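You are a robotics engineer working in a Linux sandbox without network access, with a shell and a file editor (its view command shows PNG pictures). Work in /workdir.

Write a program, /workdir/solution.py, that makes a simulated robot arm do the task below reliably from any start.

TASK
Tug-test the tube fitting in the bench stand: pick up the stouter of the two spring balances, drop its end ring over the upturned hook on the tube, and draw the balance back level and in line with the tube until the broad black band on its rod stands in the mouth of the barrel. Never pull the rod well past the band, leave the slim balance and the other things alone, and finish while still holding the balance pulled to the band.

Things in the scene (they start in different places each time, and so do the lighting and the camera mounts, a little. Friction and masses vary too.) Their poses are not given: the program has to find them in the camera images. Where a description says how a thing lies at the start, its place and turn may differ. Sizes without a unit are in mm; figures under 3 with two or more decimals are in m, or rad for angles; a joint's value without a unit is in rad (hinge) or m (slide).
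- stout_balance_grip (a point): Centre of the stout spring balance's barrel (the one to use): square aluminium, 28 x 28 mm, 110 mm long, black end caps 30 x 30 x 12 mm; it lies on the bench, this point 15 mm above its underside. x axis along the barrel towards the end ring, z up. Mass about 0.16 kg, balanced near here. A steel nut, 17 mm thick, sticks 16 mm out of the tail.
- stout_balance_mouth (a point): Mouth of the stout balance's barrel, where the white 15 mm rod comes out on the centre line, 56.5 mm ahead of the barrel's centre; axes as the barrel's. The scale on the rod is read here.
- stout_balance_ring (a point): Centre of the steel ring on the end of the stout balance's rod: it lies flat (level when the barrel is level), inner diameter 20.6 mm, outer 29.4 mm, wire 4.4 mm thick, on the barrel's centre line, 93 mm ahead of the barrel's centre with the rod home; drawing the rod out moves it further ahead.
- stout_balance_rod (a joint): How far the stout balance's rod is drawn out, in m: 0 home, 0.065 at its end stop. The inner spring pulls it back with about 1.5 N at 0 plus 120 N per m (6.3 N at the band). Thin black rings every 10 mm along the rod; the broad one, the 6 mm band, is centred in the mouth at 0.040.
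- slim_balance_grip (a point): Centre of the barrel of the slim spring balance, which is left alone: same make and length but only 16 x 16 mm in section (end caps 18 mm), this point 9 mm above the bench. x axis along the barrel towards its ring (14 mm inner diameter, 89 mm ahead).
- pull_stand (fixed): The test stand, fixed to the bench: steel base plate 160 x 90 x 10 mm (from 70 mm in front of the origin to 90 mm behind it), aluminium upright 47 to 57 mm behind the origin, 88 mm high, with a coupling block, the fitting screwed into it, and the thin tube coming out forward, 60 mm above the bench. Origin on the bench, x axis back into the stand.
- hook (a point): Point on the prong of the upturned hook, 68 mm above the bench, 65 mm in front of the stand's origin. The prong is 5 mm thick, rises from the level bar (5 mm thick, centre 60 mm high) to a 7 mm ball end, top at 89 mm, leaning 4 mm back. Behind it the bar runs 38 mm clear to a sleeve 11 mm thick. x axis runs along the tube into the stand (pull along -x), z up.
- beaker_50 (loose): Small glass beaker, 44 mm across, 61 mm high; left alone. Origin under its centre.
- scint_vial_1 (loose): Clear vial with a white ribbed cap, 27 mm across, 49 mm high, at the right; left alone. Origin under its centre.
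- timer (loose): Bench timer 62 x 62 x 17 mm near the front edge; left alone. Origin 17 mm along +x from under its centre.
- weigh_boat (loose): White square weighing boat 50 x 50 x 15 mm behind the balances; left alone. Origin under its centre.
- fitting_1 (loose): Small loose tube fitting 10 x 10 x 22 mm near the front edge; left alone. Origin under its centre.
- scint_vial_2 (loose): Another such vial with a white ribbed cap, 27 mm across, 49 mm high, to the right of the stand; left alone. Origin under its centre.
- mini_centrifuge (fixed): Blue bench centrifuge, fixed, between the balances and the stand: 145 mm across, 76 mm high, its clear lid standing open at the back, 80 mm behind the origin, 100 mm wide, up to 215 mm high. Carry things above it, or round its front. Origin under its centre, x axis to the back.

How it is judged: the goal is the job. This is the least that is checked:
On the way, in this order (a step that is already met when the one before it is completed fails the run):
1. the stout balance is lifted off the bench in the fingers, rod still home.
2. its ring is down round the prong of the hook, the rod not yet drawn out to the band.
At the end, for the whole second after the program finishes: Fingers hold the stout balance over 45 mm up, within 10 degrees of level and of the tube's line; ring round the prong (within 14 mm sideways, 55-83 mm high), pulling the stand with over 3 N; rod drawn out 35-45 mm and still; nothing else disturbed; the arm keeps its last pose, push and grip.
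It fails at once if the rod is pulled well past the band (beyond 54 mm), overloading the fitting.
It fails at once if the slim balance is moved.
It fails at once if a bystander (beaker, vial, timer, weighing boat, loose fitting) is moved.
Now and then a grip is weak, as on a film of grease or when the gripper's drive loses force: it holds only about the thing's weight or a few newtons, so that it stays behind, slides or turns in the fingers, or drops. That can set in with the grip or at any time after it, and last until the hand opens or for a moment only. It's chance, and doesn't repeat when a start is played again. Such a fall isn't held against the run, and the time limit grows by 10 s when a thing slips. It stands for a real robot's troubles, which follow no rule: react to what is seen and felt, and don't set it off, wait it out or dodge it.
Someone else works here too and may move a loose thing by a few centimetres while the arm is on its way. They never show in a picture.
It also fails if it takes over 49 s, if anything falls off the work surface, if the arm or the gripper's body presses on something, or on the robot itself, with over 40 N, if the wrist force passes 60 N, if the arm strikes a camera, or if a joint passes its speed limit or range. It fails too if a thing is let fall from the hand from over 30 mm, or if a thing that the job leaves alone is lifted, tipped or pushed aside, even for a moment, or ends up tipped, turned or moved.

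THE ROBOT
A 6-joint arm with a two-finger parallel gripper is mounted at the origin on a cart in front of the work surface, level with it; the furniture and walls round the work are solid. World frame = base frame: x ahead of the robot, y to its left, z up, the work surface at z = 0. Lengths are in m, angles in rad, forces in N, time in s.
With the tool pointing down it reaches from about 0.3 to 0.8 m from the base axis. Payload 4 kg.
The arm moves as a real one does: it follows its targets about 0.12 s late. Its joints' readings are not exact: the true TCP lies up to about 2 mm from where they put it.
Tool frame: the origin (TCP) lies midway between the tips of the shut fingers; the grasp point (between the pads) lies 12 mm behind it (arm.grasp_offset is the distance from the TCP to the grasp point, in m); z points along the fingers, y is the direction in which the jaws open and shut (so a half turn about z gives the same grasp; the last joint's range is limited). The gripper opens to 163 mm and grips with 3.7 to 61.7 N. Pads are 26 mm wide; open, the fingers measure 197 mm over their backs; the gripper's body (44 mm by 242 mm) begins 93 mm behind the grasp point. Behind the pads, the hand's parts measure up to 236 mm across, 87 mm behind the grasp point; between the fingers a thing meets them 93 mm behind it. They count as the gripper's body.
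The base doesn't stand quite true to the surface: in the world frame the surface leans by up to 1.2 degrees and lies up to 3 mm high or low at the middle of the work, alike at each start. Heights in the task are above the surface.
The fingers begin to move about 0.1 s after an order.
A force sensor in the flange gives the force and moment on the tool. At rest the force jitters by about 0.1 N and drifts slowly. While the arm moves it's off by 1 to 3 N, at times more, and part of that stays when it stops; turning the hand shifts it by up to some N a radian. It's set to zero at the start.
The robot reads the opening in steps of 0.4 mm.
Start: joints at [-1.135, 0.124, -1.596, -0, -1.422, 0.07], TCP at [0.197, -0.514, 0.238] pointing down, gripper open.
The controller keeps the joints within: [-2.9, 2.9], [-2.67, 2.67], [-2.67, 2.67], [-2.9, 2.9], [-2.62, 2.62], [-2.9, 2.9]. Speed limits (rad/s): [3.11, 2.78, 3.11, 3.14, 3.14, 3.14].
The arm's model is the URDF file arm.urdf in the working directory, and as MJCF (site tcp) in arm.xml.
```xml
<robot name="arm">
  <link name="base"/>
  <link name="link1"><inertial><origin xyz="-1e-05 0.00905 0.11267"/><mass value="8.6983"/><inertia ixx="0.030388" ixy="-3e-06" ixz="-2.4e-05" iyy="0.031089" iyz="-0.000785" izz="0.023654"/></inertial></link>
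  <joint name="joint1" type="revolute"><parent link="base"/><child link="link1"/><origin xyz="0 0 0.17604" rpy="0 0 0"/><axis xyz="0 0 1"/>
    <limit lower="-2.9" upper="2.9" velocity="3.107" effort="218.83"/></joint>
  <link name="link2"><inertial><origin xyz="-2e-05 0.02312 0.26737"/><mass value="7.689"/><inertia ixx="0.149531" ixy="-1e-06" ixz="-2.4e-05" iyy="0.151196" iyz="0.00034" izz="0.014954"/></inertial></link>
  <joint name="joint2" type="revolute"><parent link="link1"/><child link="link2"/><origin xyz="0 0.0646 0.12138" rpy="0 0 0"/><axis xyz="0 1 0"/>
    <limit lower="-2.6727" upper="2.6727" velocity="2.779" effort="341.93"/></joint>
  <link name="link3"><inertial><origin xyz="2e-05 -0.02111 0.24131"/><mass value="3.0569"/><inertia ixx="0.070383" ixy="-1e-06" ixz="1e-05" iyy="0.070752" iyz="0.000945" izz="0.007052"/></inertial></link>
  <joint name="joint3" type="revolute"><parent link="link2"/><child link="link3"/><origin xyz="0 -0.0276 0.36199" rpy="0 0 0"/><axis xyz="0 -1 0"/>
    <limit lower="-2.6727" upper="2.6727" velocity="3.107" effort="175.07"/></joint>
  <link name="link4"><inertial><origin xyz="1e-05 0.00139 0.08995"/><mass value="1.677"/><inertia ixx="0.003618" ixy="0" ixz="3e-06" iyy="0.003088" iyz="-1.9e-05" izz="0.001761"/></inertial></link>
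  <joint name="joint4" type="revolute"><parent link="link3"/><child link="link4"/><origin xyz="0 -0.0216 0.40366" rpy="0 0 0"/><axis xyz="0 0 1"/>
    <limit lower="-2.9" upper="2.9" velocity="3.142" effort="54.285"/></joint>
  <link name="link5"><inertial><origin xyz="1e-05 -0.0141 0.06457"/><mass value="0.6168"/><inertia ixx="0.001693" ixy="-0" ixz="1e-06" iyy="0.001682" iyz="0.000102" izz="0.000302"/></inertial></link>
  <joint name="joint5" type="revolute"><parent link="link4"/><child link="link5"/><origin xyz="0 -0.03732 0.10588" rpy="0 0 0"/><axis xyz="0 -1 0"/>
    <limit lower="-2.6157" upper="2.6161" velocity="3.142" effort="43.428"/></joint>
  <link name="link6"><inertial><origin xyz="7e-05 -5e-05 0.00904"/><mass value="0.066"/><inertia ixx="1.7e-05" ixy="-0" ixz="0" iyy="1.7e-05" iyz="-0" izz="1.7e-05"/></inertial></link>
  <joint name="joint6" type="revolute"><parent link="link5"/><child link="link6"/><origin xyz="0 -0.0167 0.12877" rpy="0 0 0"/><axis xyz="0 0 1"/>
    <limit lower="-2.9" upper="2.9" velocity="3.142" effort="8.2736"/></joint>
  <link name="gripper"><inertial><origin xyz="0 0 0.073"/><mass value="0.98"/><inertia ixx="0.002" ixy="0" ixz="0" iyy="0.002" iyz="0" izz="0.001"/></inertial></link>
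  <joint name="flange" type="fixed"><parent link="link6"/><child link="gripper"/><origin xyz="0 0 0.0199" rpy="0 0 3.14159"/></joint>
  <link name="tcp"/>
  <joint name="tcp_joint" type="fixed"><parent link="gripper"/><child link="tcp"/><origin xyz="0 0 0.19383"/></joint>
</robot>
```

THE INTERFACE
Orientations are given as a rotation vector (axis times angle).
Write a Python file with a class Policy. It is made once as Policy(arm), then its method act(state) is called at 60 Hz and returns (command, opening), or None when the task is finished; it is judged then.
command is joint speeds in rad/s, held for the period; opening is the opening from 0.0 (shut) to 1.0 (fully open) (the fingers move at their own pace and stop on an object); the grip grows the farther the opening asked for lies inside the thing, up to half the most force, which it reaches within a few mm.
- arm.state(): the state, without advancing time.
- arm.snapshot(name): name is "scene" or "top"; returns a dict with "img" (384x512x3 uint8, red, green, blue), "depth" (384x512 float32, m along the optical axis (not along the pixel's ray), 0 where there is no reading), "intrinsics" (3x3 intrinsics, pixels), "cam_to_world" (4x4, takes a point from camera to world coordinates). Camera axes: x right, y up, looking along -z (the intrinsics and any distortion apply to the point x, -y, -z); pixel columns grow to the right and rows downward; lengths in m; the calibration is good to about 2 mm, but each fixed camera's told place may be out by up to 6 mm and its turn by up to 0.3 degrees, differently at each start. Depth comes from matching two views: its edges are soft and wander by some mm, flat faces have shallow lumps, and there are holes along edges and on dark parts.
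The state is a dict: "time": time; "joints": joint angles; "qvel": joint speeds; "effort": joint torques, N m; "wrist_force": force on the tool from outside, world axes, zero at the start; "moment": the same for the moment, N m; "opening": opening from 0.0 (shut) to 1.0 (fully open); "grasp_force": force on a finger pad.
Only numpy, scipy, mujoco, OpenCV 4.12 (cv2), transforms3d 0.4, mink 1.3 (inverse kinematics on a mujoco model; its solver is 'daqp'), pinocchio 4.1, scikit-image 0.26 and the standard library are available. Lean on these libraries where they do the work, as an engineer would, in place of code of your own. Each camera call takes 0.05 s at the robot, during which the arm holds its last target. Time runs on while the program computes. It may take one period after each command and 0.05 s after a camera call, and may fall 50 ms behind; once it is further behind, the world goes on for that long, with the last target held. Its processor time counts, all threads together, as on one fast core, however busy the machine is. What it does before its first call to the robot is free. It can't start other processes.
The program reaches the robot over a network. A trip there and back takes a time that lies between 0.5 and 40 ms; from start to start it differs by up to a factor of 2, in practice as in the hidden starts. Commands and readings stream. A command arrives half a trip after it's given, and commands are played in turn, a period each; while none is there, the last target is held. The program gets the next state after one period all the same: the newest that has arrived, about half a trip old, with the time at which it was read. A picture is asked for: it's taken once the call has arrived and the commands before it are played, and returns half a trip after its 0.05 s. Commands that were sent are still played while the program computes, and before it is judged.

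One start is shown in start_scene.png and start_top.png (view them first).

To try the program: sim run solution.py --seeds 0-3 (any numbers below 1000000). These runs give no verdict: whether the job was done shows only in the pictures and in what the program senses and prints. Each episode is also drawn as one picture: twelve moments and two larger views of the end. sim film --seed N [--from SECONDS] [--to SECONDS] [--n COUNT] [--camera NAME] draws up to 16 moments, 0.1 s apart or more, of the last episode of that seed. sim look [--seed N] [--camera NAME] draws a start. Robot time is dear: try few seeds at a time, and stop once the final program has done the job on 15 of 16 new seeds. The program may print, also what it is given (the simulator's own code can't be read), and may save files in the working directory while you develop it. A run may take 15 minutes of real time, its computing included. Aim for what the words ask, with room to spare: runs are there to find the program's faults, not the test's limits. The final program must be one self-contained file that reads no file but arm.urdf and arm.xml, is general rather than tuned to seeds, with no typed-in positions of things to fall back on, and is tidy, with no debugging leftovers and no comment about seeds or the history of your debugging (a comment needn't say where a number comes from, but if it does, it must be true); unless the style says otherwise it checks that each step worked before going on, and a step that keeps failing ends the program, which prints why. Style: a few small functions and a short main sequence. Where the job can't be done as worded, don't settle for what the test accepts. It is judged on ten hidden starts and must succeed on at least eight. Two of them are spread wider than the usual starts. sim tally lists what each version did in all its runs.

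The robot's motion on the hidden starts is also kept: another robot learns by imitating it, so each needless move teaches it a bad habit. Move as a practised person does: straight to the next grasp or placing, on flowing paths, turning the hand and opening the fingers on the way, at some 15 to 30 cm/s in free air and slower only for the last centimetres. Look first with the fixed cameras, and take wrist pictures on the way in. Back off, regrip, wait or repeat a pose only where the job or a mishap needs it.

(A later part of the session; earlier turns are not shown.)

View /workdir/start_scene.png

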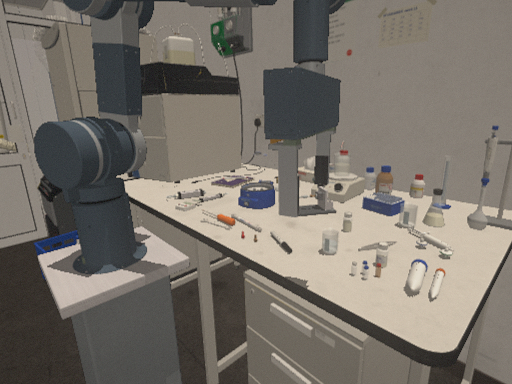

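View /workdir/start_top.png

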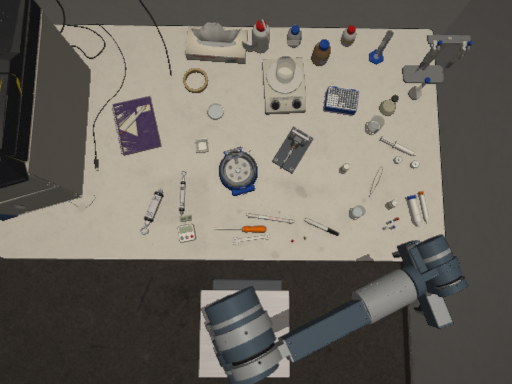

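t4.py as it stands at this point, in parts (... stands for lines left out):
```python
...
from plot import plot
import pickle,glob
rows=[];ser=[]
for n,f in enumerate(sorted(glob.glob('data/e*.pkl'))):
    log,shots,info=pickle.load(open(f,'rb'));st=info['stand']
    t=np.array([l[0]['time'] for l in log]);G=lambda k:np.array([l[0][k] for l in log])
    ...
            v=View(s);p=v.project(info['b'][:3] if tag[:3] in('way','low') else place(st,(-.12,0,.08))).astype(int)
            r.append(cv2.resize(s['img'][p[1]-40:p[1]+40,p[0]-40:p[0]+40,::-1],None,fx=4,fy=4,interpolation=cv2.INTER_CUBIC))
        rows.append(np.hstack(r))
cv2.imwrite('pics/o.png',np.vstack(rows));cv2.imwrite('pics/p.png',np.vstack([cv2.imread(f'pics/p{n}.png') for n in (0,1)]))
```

```bash
cd /workdir; cat > solution.py <<'E'
"""Tug-test a tube fitting with the stout spring balance.

The things are found by drawing simple shapes and comparing them with the pictures. The hand
leans back while it holds the balance, so that the top camera sees past the wrist: ring and
hook are then measured in the same pictures and the cameras' mounting errors cancel. The draw
is counted from where the wrist feels the ring catch, and is checked by sight and by force.

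A pose is (x, y, z, yaw, pitch); a positive pitch dips its x axis.
"""
from collections import deque
from itertools import product

import cv2
import mink
import mujoco
import numpy as np
from scipy.ndimage import distance_transform_edt, map_coordinates
from scipy.spatial import cKDTree

cv2.setNumThreads(1)

X, Y, Z, YAW, PITCH = range(5)
DT = 1 / 60
FAST, BRISK, SLOW = 0.28, 0.18, 0.05        # m/s
FULL_GAP, OPEN_GAP, SHUT_GAP = 0.163, 0.060, 0.010
WRIST_RANGE = 2.84
LEAN = np.radians(15)
CARRY_HEIGHT = 0.112
GRIP_ABOVE_AXIS = 0.004                     # keeps the fingertips off the bench
RING_AT, RING_PLAY, BAND = 0.093, 0.0078, 0.040
BALL_X, PRONG_X, PULL_HEIGHT = -0.062, -0.0645, 0.071   # in the stand's frame
RESTING_PITCH = np.radians(-18)             # ring on the hook's bar, tail on the bench
ATTEMPTS = 6


class Mishap(Exception):
    """A step did not work; the message says what was seen or felt."""


class Slipped(Mishap):
    """The balance is still in the fingers but has to be gripped anew."""


class Lost(Mishap):
    """The balance is neither in the fingers nor where it was last seen."""


# ---------------------------------------------------------------- geometry

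def bench_z(x, y):
    """The bench's lean against the robot's base, which is the same at each start."""
    return 0.002 + 0.018 * (x - 0.5) + 0.002 * y


def wrap(angle):
    return (angle + np.pi) % (2 * np.pi) - np.pi


def axes(pose):
    cy, sy, cp, sp = np.cos(pose[YAW]), np.sin(pose[YAW]), np.cos(pose[PITCH]), np.sin(pose[PITCH])
    return np.array([[cy * cp, -sy, cy * sp], [sy * cp, cy, sy * sp], [-sp, 0, cp]])


def place(pose, points):
    return np.asarray(points) @ axes(pose).T + pose[:3]


def local(pose, points):
    return (points - pose[:3]) @ axes(pose)


def shifted(pose, x=0.0, y=0.0, z=0.0, yaw=0.0, pitch=0.0):
    return np.r_[place(pose, (x, y, z)), pose[YAW] + yaw, pose[PITCH] + pitch]


def at_height(pose, height):
    return np.r_[pose[:2], bench_z(*pose[:2]) + height, pose[3:]]


def on_bench(x, y, yaw, height=0.0):
    rise = bench_z(x + np.cos(yaw), y + np.sin(yaw)) - bench_z(x, y)
    return np.array([x, y, bench_z(x, y) + height, yaw, -rise])


def corners(pose, xs, half_width, zs):
    return place(pose, list(product(xs, (-half_width, half_width), zs)))


# ---------------------------------------------------------------- shapes, in mm

GROUND, SHADOW, BLACK, LIGHT, SIDE, STEEL, WHITE, DARK, BRASS, WIRE = range(10)
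GREYS = np.array([1.0, 0.6, 0.2, 1.05, 0.5, 0.6, 1.0, 0.4, 0.5, 0.75])    # per material, bench = 1
RELIEF = np.array([0.0, 0.0, 1.0, 1.0, 1.0, 0.7, 0.4, 0.15, 0.7, 0.1])    # how it stands out in depth


def box(xs, half_width, zs, top, side, y=0):
    points = [(a, y + b * half_width, c) for c in zs for a, b in zip(np.repeat(xs, 2), (-1, 1, 1, -1))]
    return np.array(points) / 1000, 0, top, side


def wire(points, thickness, material):
    return np.array(points) / 1000, thickness / 1000, material, material


def hoop(x, z, radius, thickness, material):
    turn = np.linspace(0, 2 * np.pi, 13)
    return wire(np.c_[x + radius * np.cos(turn), radius * np.sin(turn), np.full(13, z)], thickness, material)


def balance_shape(half=14, ring_at=93, ring_radius=12.5):
    cap, nut, rod = half + 1, 0.6 * half, 0.5 * half
    return [box((-71, -55), nut, (-nut, nut), STEEL, STEEL),
            box((-55, -43), cap, (-cap, cap), BLACK, BLACK),
            box((-43, 43), half, (-half, half), LIGHT, SIDE),
            box((43, 55), cap, (-cap, cap), BLACK, BLACK),
            box((55, ring_at - 24), rod, (-rod, rod), WHITE, WHITE),
            wire([(ring_at - 21, 0, 0), (ring_at - 14, 0, 0)], nut, WIRE),
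            hoop(ring_at, 0, ring_radius, 4.4, WIRE)]


STOUT = balance_shape()
SLIM = balance_shape(8, 89, 8.5)
STAND = [box((-70, 90), 45, (0, 10), DARK, DARK),
         box((47, 57), 35, (10, 88), LIGHT, SIDE),
         box((29, 47), 14, (46, 74), STEEL, STEEL),
         wire([(6, 0, 60), (20, 0, 60)], 10, BRASS),
         wire([(-21, 0, 60), (-12, 0, 60)], 11, WHITE),
         wire([(-62, 0, 86), (-66, 0, 62), (-63, 0, 60), (0, 0, 60)], 5, WIRE)]
CENTRIFUGE = [box((-92, -60), 41, (0, 45), BLACK, BLACK), hoop(0, 70, 23, 46, LIGHT), hoop(0, 70, 59, 27, BLACK)]
HAND = [box((-17, 17), 9, (-13, 93), DARK, DARK, y) for y in (-23, 23)] + [box((-26, 26), 123, (90, 182), DARK, DARK)]

# Points on the centrifuge's lid, and balls (x, y, z, radius) round the hand and what it holds, in m.
LID = list(product([0.08], np.linspace(-0.055, 0.055, 9), np.linspace(0.08, 0.215, 10)))
HAND_BALLS = np.array([*product([0], np.linspace(-0.1, 0.1, 5), (0.115, 0.16), [0.03]),
                       *product(np.linspace(-0.06, 0.095, 4), [0], [0], [0.02]),
                       (0, 0, 0.05, 0.045), (0, 0, 0.24, 0.05), (0, 0, 0.33, 0.105)])


# ---------------------------------------------------------------- vision

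class View:
    """One camera picture, in which shapes can be drawn for comparison."""
    FINE = 4    # drawn samples per pixel, each way

    def __init__(self, shot, offset=0.0):
        self.img = cv2.GaussianBlur(shot["img"].astype(np.float32), (5, 5), 0.6)
        self.depth, self.K = shot["depth"], shot["intrinsics"]
        self.R, self.eye = shot["cam_to_world"][:3, :3], shot["cam_to_world"][:3, 3] + offset

    def project(self, points):
        p = (points - self.eye) @ self.R
        return self.K[:2, 2] + p[..., :2] / p[..., 2:] * [-self.K[0, 0], self.K[1, 1]]

    def cloud(self):
        rows, cols = np.nonzero(self.depth)
        rays = np.c_[cols, rows, np.ones(len(rows))] @ np.linalg.inv(self.K).T * [1, -1, -1]
        return rays * self.depth[rows, cols, None] @ self.R.T + self.eye

    def window(self, points, margin=5):
        px, size = self.project(points), np.array(self.img.shape[1::-1])
        lo = np.clip(px.min(0) - margin, 0, size - 8).astype(int)
        hi = np.clip(px.max(0) + margin + 1, lo + 8, size).astype(int)
        return np.s_[lo[1]:hi[1], lo[0]:hi[0]]

    def plan(self, xs, ys, height):
        """Maps on the grid xs by ys at a level above the bench: grey (bench = 1) and relief (80 mm = 1)."""
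        x, y = np.meshgrid(xs, ys, indexing="ij")
        points = np.dstack([x, y, bench_z(x, y) + height])
        px = self.project(points).astype(np.float32)
        grey = cv2.remap(self.img, px, None, cv2.INTER_LINEAR).mean(2)
        depth = cv2.remap(self.depth, px, None, cv2.INTER_NEAREST)
        relief = np.where(depth > 0, height + (self.eye - points) @ self.R[:, 2] - depth, 0)
        return grey / np.median(grey), np.float32(relief / 0.08)

    def cover(self, window, shape, pose, sun=None):
        """Share of each pixel that each material covers; sun is the shadow's offset per height."""
        rows, cols = window
        h, w, n = rows.stop - rows.start, cols.stop - cols.start, self.FINE
        canvas = np.zeros((h * n, w * n), np.uint8)
        points = place(pose, np.vstack([part[0] for part in shape]))
        ends = np.cumsum([0] + [len(part[0]) for part in shape])
        eye = local(pose, self.eye)
        zoom = n * self.K[0, 0] / np.linalg.norm(eye)
        far_first = np.argsort([-np.inf if part[2] == DARK else -abs(part[0][0, X] - eye[X]) for part in shape])
        layers = [(points, None)]
        if sun is not None:
            height = points[:, 2:] - bench_z(points[:, :1], points[:, 1:2])
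            layers.insert(0, (points + height * [*sun, -1], SHADOW))
        for world, shadow in layers:
            px = np.int32(np.rint(16 * ((self.project(world) - [cols.start, rows.start] + 0.5) * n - 0.5)))
            for i in far_first:
                p, (_, thickness, top, side) = px[ends[i]:ends[i + 1]], shape[i]
                if thickness:
                    cv2.polylines(canvas, [p], False, shadow or top, max(1, round(thickness * zoom) - 1), shift=4)
                else:
                    cv2.fillConvexPoly(canvas, cv2.convexHull(p), shadow or side, shift=4)
                    cv2.fillConvexPoly(canvas, p[4:], shadow or top, shift=4)
        cell = len(GREYS) * ((np.arange(h * n) // n * w)[:, None] + np.arange(w * n) // n)
        count = np.bincount((cell + canvas).ravel(), minlength=h * w * len(GREYS))
        return cv2.GaussianBlur(np.float32(count.reshape(h, w, -1)) / n ** 2, (5, 5), 0.8)


class Patch:
    """The part of a picture round some points, to be explained by a drawing (shape, pose[, sun])."""
    TRUST = np.where(np.arange(len(GREYS)) == BLACK, 10.0, 1.0)    # in GREYS, counted in pixels

    def __init__(self, view, points, backdrop=None):
        self.view, self.window = view, view.window(points)
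        self.seen = view.img[self.window].reshape(-1, 3)
        self.bench = np.percentile(self.seen, 75, axis=0)
        self.behind = 0.0 if backdrop is None else backdrop[self.window].reshape(-1, 3) - self.bench
        self.valid = np.ones(len(self.seen))

    def cover(self, drawing):
        return self.view.cover(self.window, *drawing).reshape(len(self.seen), -1)

    def paint(self, cover, colours):
        return cover @ colours + cover[:, :1] * self.behind

    def compare(self, drawing):
        """Fit a colour to each material; returns the colours, residuals, weights and a robust cost."""
        cover, weight = self.cover(drawing), self.valid
        colours = usual = np.outer(GREYS, self.bench)
        excess = self.seen - self.paint(cover, usual)
        for _ in range(3):
            weighted = cover.T * weight
            colours = usual + np.linalg.solve(weighted @ cover + np.diag(self.TRUST), weighted @ excess)
            residual = self.seen - self.paint(cover, colours)
            misfit = (residual ** 2).sum(1) / 30 ** 2
            weight = self.valid / (1 + misfit)
        return colours, residual, weight, self.valid @ np.log1p(misfit)

    def bare_cost(self):
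        """The cost with nothing drawn in the patch."""
        return self.compare((STOUT, on_bench(5.0, 0.0, 0.0)))[3]


def fit(patches, drawing, guesses, steps, rounds):
    """Refine the best of the guesses p until drawing(p) explains the patches; returns p and its cost."""
    def cost(p):
        return sum(patch.compare(drawing(p))[3] for patch in patches)

    p, steps = np.array(min(guesses, key=cost), float), np.array(steps)
    for _ in range(rounds):
        normal, gradient = 500 * np.eye(len(p)), np.zeros(len(p))
        for patch in patches:
            colours, residual, weight, _ = patch.compare(drawing(p))
            slopes = np.array([patch.paint(patch.cover(drawing(p + d)) - patch.cover(drawing(p - d)), colours).ravel()
                               for d in np.diag(steps)]) / 2
            weighted = slopes * np.repeat(weight, 3)
            normal += weighted @ slopes.T
            gradient += weighted @ residual.ravel()
        p = p + steps * np.clip(np.linalg.solve(normal, gradient), -2, 2)
    return p, cost(p)


CELL, REACH = 0.004, 30     # plan views: size of a cell, and cells from a template's centre to its edge


def templates(shape, degrees):
    """Plan views of a shape at each yaw, each with a mask that reaches a little past its outline."""
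    size, distance = 2 * REACH + 1, 100.0
    overhead = View({"img": np.zeros((size, size, 3)), "depth": None,
                     "intrinsics": np.array([[distance / CELL, 0, REACH], [0, distance / CELL, REACH], [0, 0, 1]]),
                     "cam_to_world": np.array([[0, -1, 0, 0], [1, 0, 0, 0], [0, 0, 1, distance], [0, 0, 0, 1]])})
    result = []
    for yaw in np.radians(degrees):
        cover = overhead.cover(np.s_[0:size, 0:size], shape, np.array([0, 0, 0, yaw, 0]))
        outline = cv2.convexHull(cv2.findNonZero(np.uint8(cover[..., GROUND] < 0.5)))
        mask = cv2.dilate(cv2.fillConvexPoly(np.zeros((size, size), np.float32), outline, 1), np.ones((5, 5)))
        result.append((yaw, np.float32([cover @ GREYS, cover @ RELIEF]), mask))
    return result


STOUT_VIEWS = templates(STOUT, np.arange(0, 360, 7.5))
STAND_VIEWS = templates(STAND, np.arange(-90, 91, 10))
CENTRIFUGE_VIEWS = templates(CENTRIFUGE, np.arange(-60, 61, 15))


def correlate(image, pattern, mask):
    """Normalised correlation under a mask, with a floor on the contrast so that bare bench scores low."""
    kernel = mask * (pattern - np.average(pattern, weights=mask))
    mean, square = (cv2.matchTemplate(a, mask / mask.sum(), cv2.TM_CCORR) for a in (image, image ** 2))
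    spread = np.sqrt(np.maximum(square - mean ** 2, 0.01) * mask.sum())
    return cv2.matchTemplate(image, kernel / np.linalg.norm(kernel), cv2.TM_CCORR) / spread


def search(top, views, height, xs, ys):
    """Yield (x, y, yaw) where the templates match within the ranges xs and ys, the best place first."""
    xs, ys = (np.arange(lo - REACH * CELL, hi + REACH * CELL, CELL) for lo, hi in (xs, ys))
    grey, relief = top.plan(xs, ys, height)
    scores = [0.6 * correlate(grey, p[0], mask) + 0.4 * correlate(relief, p[1], mask) for _, p, mask in views]
    best, which = np.max(scores, 0), np.argmax(scores, 0)
    while best.max() > 0.45:
        i, j = np.unravel_index(best.argmax(), best.shape)
        yield xs[i + REACH], ys[j + REACH], views[which[i, j]][0]
        cv2.circle(best, (int(j), int(i)), 9, -1, -1)


def find_fixed(top, views, height, name):
    for spot in search(top, views, height, (0.4, 0.85), (-0.55, 0.3)):
        return on_bench(*spot)
    raise Mishap(f"the {name} is not to be seen")


def find_stand(top):
    rough = find_fixed(top, STAND_VIEWS, 0.015, "stand")
    patch = Patch(top, corners(rough, (-0.07, 0.09), 0.045, (0, 0.03)))
    p, _ = fit([patch], lambda p: (STAND, on_bench(*p)), [rough[[X, Y, YAW]]], (0.0015, 0.0015, 0.02), 7)
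    return on_bench(*p)


def fit_lying(patch, shape, height, x, y, yaw):
    """Pose and cost of a balance lying on the bench, fitted together with its shadow."""
    guesses = [(x, y, yaw, *sun) for sun in product((-0.6, -0.2, 0.2, 0.6), repeat=2)]
    p, cost = fit([patch], lambda p: (shape, on_bench(*p[:3], height), p[3:]), guesses,
                  (0.002, 0.002, 0.04, 0.1, 0.1), 3)
    return on_bench(*p[:3], height), cost


def find_balance(top, xs, ys):
    """Pose of the stout balance lying within the ranges xs and ys."""
    for _, (x, y, yaw) in zip(range(5), search(top, STOUT_VIEWS, 0.022, xs, ys)):
        rough = on_bench(x, y, yaw)
        patch = Patch(top, corners(rough, (-0.11, 0.11), 0.02, (0, 0.03)))
        patch.valid = patch.cover(([box((-115, 115), 24, (0, 30), DARK, DARK)], rough))[:, DARK]
        pose, cost = min((fit_lying(patch, STOUT, 0.015, x, y, yaw + turn) for turn in (0, np.pi)), key=lambda r: r[1])
        if cost < 0.55 * patch.bare_cost() and cost < fit_lying(patch, SLIM, 0.009, x, y, pose[YAW])[1]:
            return pose
    raise Lost("the stout balance is not to be seen")


def scene_offset(scene, stand):
    """The shift of the scene camera that makes it see the stand where the top camera does."""
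    patch = Patch(scene, corners(stand, (-0.07, 0.09), 0.045, (0, 0.07)))
    across = scene.R[:, :2]
    p, _ = fit([patch], lambda p: (STAND, np.r_[stand[:3] + across @ p, stand[3:]]),
               product(np.linspace(-0.018, 0.018, 5), repeat=2), (0.002, 0.002), 5)
    return -across @ p


def has_moved(before, now, balance):
    """Whether pixels that showed the balance's black caps have turned bright."""
    window = now.window(corners(balance, (-0.055, 0.055), 0.015, (-0.015, 0.015)), 4)
    old, new = (view.img[window].max(2) for view in (before, now))
    bench, black = np.percentile(old, 85), old.min()
    return np.sum((old < black + 0.2 * (bench - black)) & (new > black + 0.45 * (bench - black))) >= 4


class Surroundings:
    """What the hand and the balance must keep clear of, from the first top picture."""

    def __init__(self, top, balance, centrifuge):
        cloud = top.cloud()
        tall = cloud[(cloud[:, Z] > 0.13) & (cloud[:, X] > 0.38)]    # the robot itself is nearer than that
        self.tall = cKDTree(np.vstack([tall[::4], place(centrifuge, LID)]))
        self.centrifuge = centrifuge
        self.xs, self.ys = np.arange(0.2, 0.85, CELL), np.arange(-0.55, 0.6, CELL)
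        grey, relief = top.plan(self.xs, self.ys, 0.01)
        cluttered = (np.hypot(*np.gradient(grey)) > 0.035) | (grey < 0.45) | (relief > 0.4)
        p = local(balance, np.dstack(np.meshgrid(self.xs, self.ys, [balance[Z]], indexing="ij")))
        vacated = (abs(p[..., X] - 0.018) < 0.105) & (abs(p[..., Y]) < 0.03)
        self.room = CELL * distance_transform_edt(~cluttered | vacated)

    def crowding(self, hands):
        """How far the worst of the hand poses intrudes on a 25 mm margin round the tall things."""
        centres = np.array([place(hand, HAND_BALLS[:, :3]) for hand in hands])
        distance = self.tall.query(centres, distance_upper_bound=0.14)[0]
        return max(0.0, np.max(0.025 + HAND_BALLS[:, 3] - distance))

    def route(self, start, goal, loaded):
        """Waypoints to goal: straight, or round the front of the centrifuge, not over it with a load."""
        def cost(path):
            legs = list(zip([start] + path, path))
            poses = np.vstack([np.linspace(a, b, 12)[1:] for a, b in legs])
            overhang = max(0.0, 0.12 - np.linalg.norm(poses[:, :2] - self.centrifuge[:2], axis=1).min())
            return sum(np.linalg.norm((b - a)[:3]) for a, b in legs) + 20 * self.crowding(poses) + 5 * loaded * overhang

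        paths = [[goal]]
        for offset in product((-0.13, -0.17), (0.0, 0.08, 0.16)):
            via = self.centrifuge[:2] + offset
            first, second = (np.linalg.norm(via - end[:2]) for end in (start, goal))
            for share in (first / (first + second), 0.0):
                paths.append([np.r_[via, (start + share * (goal - start))[Z:]], goal])
        return min(paths, key=cost)

    def free_spot(self, near, yaw):
        """A bare place close to near where the balance can lie at the given yaw, fingers beside it."""
        outline = [(x, 0, 0) for x in np.linspace(-0.06, 0.095, 9)] + [(0, -0.035, 0), (0, 0.035, 0)]

        def merit(spot):
            cells = (place(spot, outline)[:, :2] - [self.xs[0], self.ys[0]]) / CELL
            return min(map_coordinates(self.room, cells.T, order=0).min(), 0.045) - 0.1 * np.hypot(*(spot - near)[:2])

        spots = [on_bench(*(near[:2] + step), yaw, 0.015) for step in product(np.linspace(-0.15, 0.15, 17), repeat=2)]
        spots = sorted((s for s in spots if 0.39 < np.hypot(*s[:2]) < 0.7), key=merit, reverse=True)
        return next((s for s in spots if not self.crowding([shifted(s, pitch=-LEAN)])), spots[0])


# ---------------------------------------------------------------- motion

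class Hand:
    """Streams the grasp point along smoothed straight lines. Hand axes: y across the jaws, z up the fingers."""
    BLEND = np.hanning(30)[1:-1] / np.hanning(30).sum()

    def __init__(self, arm):
        model = mujoco.MjModel.from_xml_path("arm.xml")
        self.config, self.trial = mink.Configuration(model), mink.Configuration(model)
        self.task = mink.FrameTask("tcp", "site", position_cost=1.0, orientation_cost=0.3)
        self.limits = [mink.ConfigurationLimit(model, min_distance_from_limits=0.02),
                       mink.VelocityLimit(model, {f"joint{i}": 2.5 for i in range(1, 7)})]
        self.tip = arm.grasp_offset
        self.states = deque([arm.state()], 12)
        self.config.update(self.states[-1]["joints"])
        self.gap, self.holding, self.half_turn = FULL_GAP, False, 0.0
        self.trail = deque([np.zeros(5)], len(self.BLEND))
        self.halt()

    @property
    def goal(self):
        return self.trail[-1]

    def felt(self, key, count=3):
        """Mean of the latest readings."""
        return np.mean([state[key] for state in list(self.states)[-count:]], axis=0)

    def tool_axes(self):
        return axes((0, 0, 0, self.half_turn, 0)) * [1, -1, -1]

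    def pose(self):
        """Where the joints' readings put the hand."""
        self.trial.update(self.states[-1]["joints"])
        tcp = self.trial.get_transform_frame_to_world("tcp", "site")
        R = tcp.rotation().as_matrix() @ self.tool_axes().T
        return self.nearest(np.r_[tcp.translation() + self.tip * R[:, 2], np.arctan2(R[1, 0], R[0, 0]), -np.arcsin(R[2, 0])])

    def nearest(self, pose):
        """The pose with its yaw counted the short way from the present one."""
        return np.r_[pose[:3], self.goal[YAW] + wrap(pose[YAW] - self.goal[YAW]), pose[PITCH]]

    def face(self, half_turn):
        """Choose which of the gripper's two alike sides counts as its front; nothing moves."""
        if half_turn != self.half_turn:
            self.trail.extend([np.r_[p[:3], p[YAW] + half_turn - self.half_turn, -p[PITCH]] for p in self.trail])
            self.half_turn = half_turn

    def solve(self, config, pose, dt, limits):
        self.task.set_target(mink.SE3.from_rotation_and_translation(
            mink.SO3.from_matrix(axes(pose) @ self.tool_axes()), place(pose, (0, 0, -self.tip))))
        speeds = mink.solve_ik(config, [self.task], dt, "daqp", damping=1e-6, limits=limits)
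        config.integrate_inplace(speeds, dt)
        return speeds

    def wrist(self, pose):
        """The last joint's angle at a pose."""
        bearing = np.arctan2(pose[Y], pose[X])
        self.trial.update(np.array([bearing, 0.3, -1.8, 0, -1.0, wrap(bearing + self.half_turn - pose[YAW])]))
        for _ in range(6):
            self.solve(self.trial, pose, 1.0, [])
        return wrap(self.trial.q[5])

    def unwound(self, pose):
        """The pose with its yaw counted the way the last joint can get there."""
        rough = np.arctan2(pose[Y], pose[X]) + self.half_turn - self.wrist(pose)
        return np.r_[pose[:3], rough + wrap(pose[YAW] - rough), pose[PITCH]]

    def step(self, lead):
        self.trail.append(lead)
        self.states.append((yield self.solve(self.config, self.BLEND @ self.trail, DT, self.limits), self.gap / FULL_GAP))
        if self.holding and self.felt("opening", 1) * FULL_GAP < 0.02:
            self.holding = False
            raise Lost("the balance slipped out of the fingers")

    def move(self, goal, speed, until=lambda: False):
        """Lead the hand to goal; it arrives a moment later, so moves in a row blend. True if until() cut it short."""
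        start = self.goal
        change = np.abs(goal - start)
        ticks = int(max(np.linalg.norm(change[:3]) / speed, change[YAW] / 1.7, change[PITCH] / 0.6) / DT) + 1
        for i in range(1, ticks + 1):
            yield from self.step(start + (goal - start) * i / ticks)
            if until():
                return True
        return False

    def wait(self, seconds=0.55, until=lambda: False):
        """Keep the goal, by default until the arm has come to rest. True if until() cut it short."""
        for _ in range(round(seconds / DT)):
            yield from self.step(self.goal)
            if until():
                return True
        return False

    def halt(self, rise=0.0):
        self.trail.extend([self.pose() + [0, 0, rise, 0, 0]] * len(self.BLEND))

    def lower(self, goal, blocked, settle):
        """Go down slowly to goal. False, stopped short, if blocked() on the way."""
        if (yield from self.move(goal, SLOW, blocked)) or (yield from self.wait(settle, blocked)):
            self.halt(0.002)
            return False
        return True

    def rise(self, height):
        goal = at_height(self.goal, height)
        if goal[Z] > self.goal[Z] + 0.005:
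            yield from self.move(goal, BRISK)

    def pressed(self, force):
        """A test for an upward push on the hand beyond what it feels now."""
        level = self.felt("wrist_force", 8)[Z]
        return lambda: self.felt("wrist_force", 1)[Z] > level + force

    def tipped(self, moment):
        """A test for a moment on the wrist beyond what it feels now."""
        level = self.felt("moment", 8)
        return lambda: np.linalg.norm(self.felt("moment", 2) - level) > moment

    def close(self):
        self.gap = SHUT_GAP
        yield from self.wait(0.6, lambda: self.felt("grasp_force", 4) > 20)
        width = self.felt("opening", 1) * FULL_GAP
        if not 0.025 < width < 0.033:
            raise Lost(f"the fingers closed to {1000 * width:.0f} mm, not on the barrel")
        self.holding = True

    def open(self):
        self.gap, self.holding = OPEN_GAP, False
        yield from self.wait(0.5, lambda: self.felt("opening", 1) * FULL_GAP > 0.04)


# ---------------------------------------------------------------- the job

class Policy:
    def __init__(self, arm):
        self.arm, self.hand = arm, Hand(arm)
        self.offsets = {"top": 0.0, "scene": 0.0}
        self.skew = np.zeros(3)     # robot's frame minus top camera's, as far as it has shown
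        self.grip = None            # the hand's pose in the balance's frame
        self.hooked = False
        self.script = None

    def act(self, state):
        try:
            if self.script is None:
                self.script = self.run()
                return next(self.script)
            return self.script.send(state)
        except StopIteration:
            return None
        except Mishap as mishap:
            print(f"Giving up: {mishap}.")
            return None

    def run(self):
        self.survey()
        mishap = None
        for _ in range(ATTEMPTS):
            try:
                yield from self.recover(mishap)
                if not self.hand.holding:
                    yield from self.pick()
                if not self.hooked:
                    yield from self.hang()
                yield from self.pull()
                return
            except Mishap as latest:
                mishap = latest
                print(f"Mishap: {mishap}.")
        yield from self.hand.wait()
        raise Mishap(f"{ATTEMPTS} attempts failed, the last because {mishap}")

    # ---- looking

    def view(self, name):
        return View(self.arm.snapshot(name), self.offsets[name])

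    def survey(self):
        top, self.last_scene = self.view("top"), self.view("scene")
        self.backdrops = {"top": top.img}
        self.stand = find_stand(top)
        centrifuge = find_fixed(top, CENTRIFUGE_VIEWS, 0.07, "centrifuge")
        self.balance = find_balance(top, (0.28, 0.8), (centrifuge[Y] - 0.05, 0.56))
        self.surroundings = Surroundings(top, self.balance, centrifuge)

    def align_scene(self, scene):
        """Merge two scene pictures into one without the hand, and match that camera to the top one."""
        hidden = cv2.dilate(np.uint8((scene.depth > 0) & (scene.depth < self.last_scene.depth - 0.1)), np.ones((5, 5)))
        self.backdrops["scene"] = np.where(hidden[..., None], self.last_scene.img, scene.img)
        self.offsets["scene"] = scene_offset(scene, self.stand)

    def drawn(self, balance):
        """How far the rod is out if the ring is on the hook."""
        return PRONG_X - RING_PLAY - RING_AT - local(self.stand, balance[:3])[X]

    def measure(self, expected):
        """Pose of the balance, near the expected one, from both cameras; None if it is not seen there."""
        patches, hand = [], self.hand.pose()
        for name in ("scene", "top"):
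            view = self.view(name)
            patch = Patch(view, corners(expected, (-0.075, 0.135), 0.02, (-0.03, 0.03)), self.backdrops[name])
            depth = view.depth[patch.window]
            nearer = (depth > 0) & (depth < (view.eye - expected[:3]) @ view.R[:, 2] - 0.15)
            clear = 1 - cv2.dilate(np.uint8(nearer), np.ones((5, 5))).ravel()
            patch.valid = clear * patch.cover((HAND, hand))[:, GROUND]
            patches.append(patch)

        def drawing(p):
            pose = shifted(expected, *p[:3], pitch=p[3])
            return balance_shape(ring_at=1000 * (RING_AT + self.hooked * max(0.0, self.drawn(pose)))), pose

        steps = (0.002, 0.002, 0.002, 0.04)
        guesses = [(x, 0, 0, pitch) for x in np.arange(-0.016, 0.035, 0.008) for pitch in (-0.4, -0.2, 0, 0.2, 0.4)]
        p, _ = fit(patches[:1], drawing, guesses, steps, 0)
        guesses = [p + [x, y, 0, 0] for x in (-0.005, 0, 0.005) for y in (-0.012, -0.006, 0, 0.006, 0.012)]
        p, cost = fit(patches, drawing, guesses, steps, 4)
        return drawing(p)[1] if cost < 0.8 * sum(patch.bare_cost() for patch in patches) else None

    def hand_for(self, balance):
        return self.hand.nearest(shifted(balance, *self.grip))

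    def held(self):
        """Where the balance is, going by the hand and the last known grip."""
        pose = self.hand.pose() - [0, 0, 0, 0, self.grip[PITCH]]
        return shifted(pose, *-self.grip[:3])

    def take_grip(self, balance):
        hand = self.hand.pose()
        self.grip = np.r_[local(balance, hand[:3]), 0, hand[PITCH] - balance[PITCH]]

    def inspect(self, max_slide):
        """Measure how the balance sits in the fingers; returns its pose."""
        expected = self.held()
        seen = self.measure(expected)
        if seen is None:
            raise Lost("the balance is not seen in the fingers")
        self.take_grip(seen)
        slide, turn = abs(local(expected, seen[:3])[X]), abs(seen[PITCH] - expected[PITCH])
        if slide > max_slide or turn > np.radians(7) or abs(self.grip[Z]) > 0.014:
            raise Slipped(f"the balance slid {1000 * slide:.0f} mm and turned {np.degrees(turn):.0f} deg in the fingers")
        return seen

    # ---- poses of the balance at the hook

    def ring_at(self, x, height, pitch=0.0):
        return shifted(shifted(self.stand, x=x, z=height, pitch=pitch), x=-RING_AT)

    def resting(self):
        return self.ring_at(PRONG_X - 0.002, 0.0605, RESTING_PITCH)

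    def near_hook(self, balance):
        ring = local(self.stand, place(balance, (RING_AT, 0, 0)))
        return abs(ring[Y]) < 0.03 and PRONG_X - 0.03 < ring[X] < 0.05

    def wrist_at_hook(self, lean):
        return max(abs(self.hand.wrist(shifted(self.ring_at(x, PULL_HEIGHT), pitch=-lean)))
                   for x in (BALL_X, PRONG_X - RING_PLAY - BAND))

    # ---- steps

    def plan_grasp(self):
        """Choose the lean that clears the tall things and the side of the hand that suits the last joint."""
        def grasp(lean):
            pose = shifted(self.balance, z=GRIP_ABOVE_AXIS, pitch=-lean)
            return np.r_[pose[:3] + self.skew, pose[YAW], max(pose[PITCH], np.radians(-22))]

        def side_cost(half_turn):
            self.hand.face(half_turn)
            here, there = abs(self.hand.wrist(grasp(lean))), self.wrist_at_hook(lean)
            return 100 * (here > WRIST_RANGE) + 10 * (there > WRIST_RANGE) + there

        lean = min(np.radians([15, 10, 20, 5, 0, -5]), key=lambda lean: self.surroundings.crowding([grasp(lean)]))
        self.hand.face(min((0.0, np.pi), key=side_cost))
        return self.hand.unwound(grasp(lean))

    def travel(self, goal):
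        yield from self.hand.rise(CARRY_HEIGHT - 0.01)
        for waypoint in self.surroundings.route(self.hand.goal, goal, self.hand.holding):
            yield from self.hand.move(waypoint, FAST)

    def pick(self):
        hand, grasp = self.hand, self.plan_grasp()
        hand.gap = OPEN_GAP
        yield from self.travel(at_height(grasp, CARRY_HEIGHT + 0.01))
        yield from hand.move(grasp + [0, 0, 0.034, 0, 0], BRISK)
        scene = self.view("scene")
        if "scene" not in self.backdrops:
            self.align_scene(scene)
        if self.last_scene is not None and has_moved(self.last_scene, scene, self.balance):
            raise Lost("the balance has been moved")
        if not (yield from hand.lower(grasp, hand.pressed(8), 0.3)):
            raise Lost("the fingers came down on something")
        yield from hand.close()
        self.take_grip(self.balance)
        if self.wrist_at_hook(-self.grip[PITCH]) > WRIST_RANGE:
            yield from self.turn_on_bench()

    def turn_on_bench(self):
        """The last joint cannot bring this grasp in line with the tube: lay the balance round and take it anew."""
        bearing = np.arctan2(self.balance[Y], self.balance[X])
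        yaw = self.balance[YAW] - 0.8 * np.sign(wrap(self.balance[YAW] - bearing))
        yield from self.lay_down(self.surroundings.free_spot(self.balance, yaw))
        yield from self.pick()

    def lay_down(self, rest):
        """Let the balance rest at the given pose, and open the fingers."""
        hand, goal = self.hand, self.hand_for(rest)
        goal[PITCH] = np.clip(goal[PITCH], np.radians(-22), 0.0)
        goal[Z] = max(goal[Z], bench_z(*goal[:2]) + 0.018)
        if not self.hooked:
            yield from self.travel(at_height(goal, CARRY_HEIGHT))
            yield from hand.move(goal + [0, 0, 0.03, 0, 0], BRISK)
        yield from hand.lower(goal, hand.pressed(10), 0.45)
        yield from hand.open()
        self.balance, self.last_scene = rest, None

    def hang(self):
        hand = self.hand
        if self.near_hook(self.held()) and self.held()[Z] < 0.05:
            yield from hand.move(self.hand_for(shifted(self.held(), x=-0.06, z=0.012)), BRISK)
        hover = shifted(self.ring_at(BALL_X, CARRY_HEIGHT), *self.grip)
        hover[PITCH] = min(hover[PITCH], -LEAN)
        yield from self.travel(hand.unwound(hover))
        yield from hand.wait()
        self.inspect(max_slide=0.02)
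        self.skew = self.grip[Y] * axes(self.stand)[:, Y]
        if hand.felt("grasp_force") < 12:
            raise Slipped("the grip has gone slack")
        yield from hand.move(self.hand_for(self.ring_at(BALL_X, 0.102)), 2 * SLOW)
        goal = self.hand_for(self.ring_at(BALL_X - 0.001, PULL_HEIGHT))
        if not (yield from hand.lower(goal, hand.tipped(0.3), 0.4)) and hand.goal[Z] > goal[Z] + 0.009:
            raise Mishap("the ring came down on the prong's end")
        self.hooked = True

    def pull(self):
        hand, line = self.hand, axes(self.stand)[:, X]

        def back(distance):
            return np.r_[-distance * line, 0, 0]

        def tension():
            return (hand.felt("wrist_force", 8) - slack) @ line

        def sliding():
            return tension() < 1.5 + 120 * (caught - hand.pose())[:3] @ line - 3.0

        yield from hand.move(self.hand_for(self.ring_at(BALL_X - 0.001, PULL_HEIGHT)), 2 * SLOW)
        slack, catches = hand.felt("wrist_force", 8), hand.tipped(0.14)
        if not (yield from hand.move(hand.goal + back(0.036), 0.035, catches)):
            yield from hand.wait()
            self.inspect(max_slide=0.005)
            self.hooked = False
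            raise Mishap("the ring did not catch the prong")
        caught = hand.pose()
        goal = hand.goal + back(BAND - (caught - hand.goal)[:3] @ line)
        for _ in range(3):
            yield from hand.move(goal, 0.04, sliding)
            yield from hand.wait()
            balance = self.inspect(max_slide=0.008)
            yield from hand.wait(0.15)
            short = BAND - self.drawn(balance)
            if abs(short) < 0.003 and tension() > 4.0:
                print(f"Holding the rod {1000 * (BAND - short):.1f} mm out with {tension():.1f} N.")
                return
            goal = hand.goal + back(short)
        raise Slipped(f"the rod stays {1000 * (BAND - short):.0f} mm out with {tension():.1f} N")

    def recover(self, mishap):
        if not isinstance(mishap, (Slipped, Lost)):
            return
        hand = self.hand
        if hand.holding:
            held = self.held()
            if self.hooked:
                yield from hand.move(self.hand_for(self.ring_at(PRONG_X, PULL_HEIGHT - 0.003)), 2 * SLOW)
            yield from self.lay_down(self.resting() if self.hooked else self.surroundings.free_spot(held, held[YAW]))
        if isinstance(mishap, Slipped):
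            yield from self.regrip()
        else:
            yield from self.look_again()

    def regrip(self):
        """Slide the open fingers back to the middle of the resting barrel and close them."""
        goal = shifted(self.balance, 0.0, self.grip[Y], GRIP_ABOVE_AXIS)
        yield from self.hand.move(np.r_[goal[:3], self.hand.goal[3:]], 2 * SLOW)
        yield from self.hand.wait(0.3)
        yield from self.hand.close()
        self.take_grip(self.balance)

    def look_again(self):
        """Swing the arm out of the top camera's way and find the balance."""
        hand, here = self.hand, self.hand.pose()
        hand.gap = OPEN_GAP
        bearing = max(np.arctan2(here[Y], here[X]) - 0.75, -1.2)
        yield from self.travel(np.array([0.45 * np.cos(bearing), 0.45 * np.sin(bearing), 0.18, hand.goal[YAW], 0.0]))
        yield from hand.wait(0.45)
        top, self.last_scene = self.view("top"), self.view("scene")
        self.hooked = False
        self.balance = find_balance(top, (0.28, 0.8), (-0.45, 0.56))
        if self.near_hook(self.balance):
            seen = self.measure(shifted(self.balance, z=0.01, pitch=RESTING_PITCH / 2))
            if seen is not None and seen[PITCH] < RESTING_PITCH * 0.6:
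                self.balance, self.hooked = seen, True
E
cat > rec.py <<'E'

import pickle as _pk,time as _t
class _Arm:
    def __init__(s,a): s.a=a;s.grasp_offset=a.grasp_offset;s.shots=[]
    def state(s): return s.a.state()
    def snapshot(s,n):
        r=s.a.snapshot(n);s.shots.append((n,r,s.a.state()));return r
_P=Policy
class Policy(_P):
    def __init__(s,arm):
        np.set_printoptions(precision=3,suppress=True,linewidth=170)
        super().__init__(_Arm(arm));s.log=[];s.meas=[];s.id=_t.time_ns()%10**13//10**6
    def now(s): return s.hand.states[-1]['time']
    def measure(s,e):
        k=len(s.arm.shots);h=s.hand.pose();r=super().measure(e)
        s.meas.append(dict(e=e,k=k,hand=h,r=r,hooked=s.hooked,t=s.now()))
        print(f'  t={s.now():.1f} measure',None if r is None else (np.round(local(e,r[:3])*1000,1),'pitch',round(float(np.degrees(r[4]-e[4])),1),'ring',np.round(local(s.stand,place(r,(RING_AT,0,0)))*1000,1),'drawn',round(float(s.drawn(r))*1000,1)))
        return r
    def plan_grasp(s):
        g=super().plan_grasp();print(f'  t={s.now():.1f} id',s.id,'bal',s.balance,'stand',s.stand,'lean',round(np.degrees(g[4])),'half',s.hand.half_turn,'wrist',round(s.hand.wrist(g),2),'crowd',round(s.surroundings.crowding([g]),3));return g
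    def act(s,st):
        r=super().act(st);s.log.append((st,s.hand.goal,s.hand.gap,s.hand.config.q.copy()))
        if r is None:
            _pk.dump(dict(log=s.log,shots=s.arm.shots,meas=s.meas,stand=s.stand,back=s.backdrops,off=s.offsets),open(f'/workdir/data/r{s.id}.pkl','wb'))
        return r
E
cat > t6.py <<'E'
from solution import *
import solution as S
import pickle,glob,time
np.set_printoptions(precision=3,suppress=True,linewidth=170)
class A:
    grasp_offset=.0115
    def state(s):return s.st
    def snapshot(s,n):return s.shot[n]
rows=[]
_fit=S.fit
def spy(patches,drawing,*a):
    r=_fit(patches,drawing,*a);spy.last=(patches,drawing,r);return r
S.fit=spy
def show():
    P,dr,(p,c)=spy.last;o=[]
    for q in P:
        col,res,w,cc=q.compare(dr(p));h=q.window[0].stop-q.window[0].start
        im=np.hstack([q.seen.reshape(h,-1,3),((q.seen-res)*(.4+.6*q.valid[:,None])).reshape(h,-1,3)]);Z_=np.zeros((75,170,3));im=im[:75,:170];Z_[:im.shape[0],:im.shape[1]]=im;o.append(Z_)
    print('    cost',[(round(q.compare(dr(p))[3]),round(q.bare_cost())) for q in P]);return o
if __name__=='__main__':
  for f in sorted(glob.glob('data/e*.pkl')):
    log,shots,info=pickle.load(open(f,'rb'));D={}
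    for tag,c,s,st,g in shots:D.setdefault(tag,({},st))[0][c]=s
    a=A();a.shot,a.st=D['start'];P=Policy(a);t=time.time();P.survey();print(time.time()-t,P.stand,P.balance)
    t=time.time();g=P.plan_grasp();print(time.time()-t);t=time.time();print(P.surroundings.route(P.hand.goal,at_height(g,.12),False),time.time()-t)
    t=time.time();print(P.surroundings.route(at_height(g,.1),P.hand.unwound(P.ring_at(BALL_X,.112)),True),time.time()-t)
    t=time.time();print(P.surroundings.free_spot(P.ring_at(BALL_X,.112),P.stand[3]),time.time()-t)
    sc=View(D['low'][0]['scene']);t=time.time();P.align_scene(sc);print(time.time()-t,P.offsets,has_moved(P.last_scene,sc,P.balance));o=show();rows.append(np.hstack([o[0],o[0]*0]))
    P.grip=np.array([0,0,.004,0,-LEAN])
    for tag in ('hover','hover10','over','down','end'):
        a.shot,st=D[tag];P.hand.states.append(st);P.hooked=tag=='end';e=P.held();t=time.time();r=P.measure(e)
        print(tag,local(e,r[:3])*1000,np.degrees(r[4]-e[4]),local(P.stand,place(r,(RING_AT,0,0)))*1000,P.drawn(r),time.time()-t);rows.append(np.hstack(show()))
  cv2.imwrite('pics/o.png',cv2.resize(np.clip(np.hstack([np.vstack(rows[:6]),np.vstack(rows[6:])]),0,255).astype('u1')[...,::-1],None,fx=3,fy=3,interpolation=cv2.INTER_NEAREST))
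E
OMP_NUM_THREADS=1 python3 t6.py
```

View /workdir/pics/o.png

```text
0.3351461887359619 [ 0.661 -0.205  0.004 -0.175 -0.017] [ 0.439  0.252  0.016  6.192 -0.018]
0.006006002426147461
[array([ 0.439,  0.252,  0.121, -0.091, -0.28 ])] 0.005233287811279297
[array([ 0.442,  0.038,  0.107, -0.132, -0.152]), array([ 0.507, -0.178,  0.114, -0.175, -0.017])] 0.0068662166595458984
[ 0.507 -0.291  0.017 -0.175 -0.017] 0.008990049362182617
0.034409523010253906 {'top': 0.0, 'scene': array([-0.01 ,  0.009,  0.   ])} False
    cost [(1205, 3888)]
hover [-1.534  7.192  0.259] 0.8545872390981253 [-79.093   8.091 109.976] 0.006784098891969292 0.10338234901428223
    cost [(233, 526), (580, 784)]
hover10 [-2.888  6.724  0.066] 0.7741346404819781 [-80.45    6.361 100.91 ] 0.007659001013887307 0.09255409240722656
    cost [(188, 469), (739, 880)]
over [-1.718  7.189  1.312] 1.8176631096965084 [-63.394   7.716 109.606] -0.008948473127472378 0.09919214248657227
    cost [(263, 583), (619, 820)]
down [-1.587  8.05   0.568] 2.083080758750656 [-64.305   7.954  68.468] -0.008055148620931402 0.0989234447479248
    cost [(640, 1000), (601, 796)]
end [-1.379  8.618  0.512] 2.313018383210068 [-105.08     8.288   69.031] 0.032719530448226786 0.10416173934936523
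    cost [(787, 1165), (532, 728)]
0.33666515350341797 [ 0.655 -0.252  0.004 -0.647 -0.013] [ 0.431  0.404  0.017  0.42  -0.017]
0.005566120147705078
[array([ 0.431,  0.404,  0.122,  0.42 , -0.279])] 0.004939556121826172
[array([ 0.45 ,  0.03 ,  0.11 , -0.271, -0.107]), array([ 0.53 , -0.158,  0.114, -0.647, -0.013])] 0.005955219268798828
[ 0.511 -0.308  0.017 -0.647 -0.013] 0.008490324020385742
0.031100034713745117 {'top': 0.0, 'scene': array([-0.002,  0.001, -0.002])} False
    cost [(1405, 4019)]
hover [-3.835 -1.454  3.056] 1.197065661909799 [-81.571  -0.459 112.164] 0.009253471946580244 0.1062932014465332
    cost [(157, 536), (1167, 1383)]
hover10 [-4.095 -0.979  2.492] 1.2484944198102712 [-81.221  -1.01  102.703] 0.008345603073337121 0.11236858367919922
    cost [(161, 565), (1456, 1907)]
over [-3.994 -0.647  2.931] 1.4985796064541508 [-65.853  -0.752 111.343] -0.0064766518546770235 0.10592055320739746
    cost [(166, 590), (1283, 1587)]
down [-5.272 -6.448  3.418] 1.4583935886073247 [-67.695  -6.161  72.345] -0.004634533361634441 0.1080322265625
    cost [(500, 856), (1026, 1200)]
end [ -6.414 -12.119   4.191] 1.0434316712804168 [-110.455  -11.677   74.341] 0.038144070237844024 0.10860419273376465
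    cost [(552, 1012), (797, 1081)]
```

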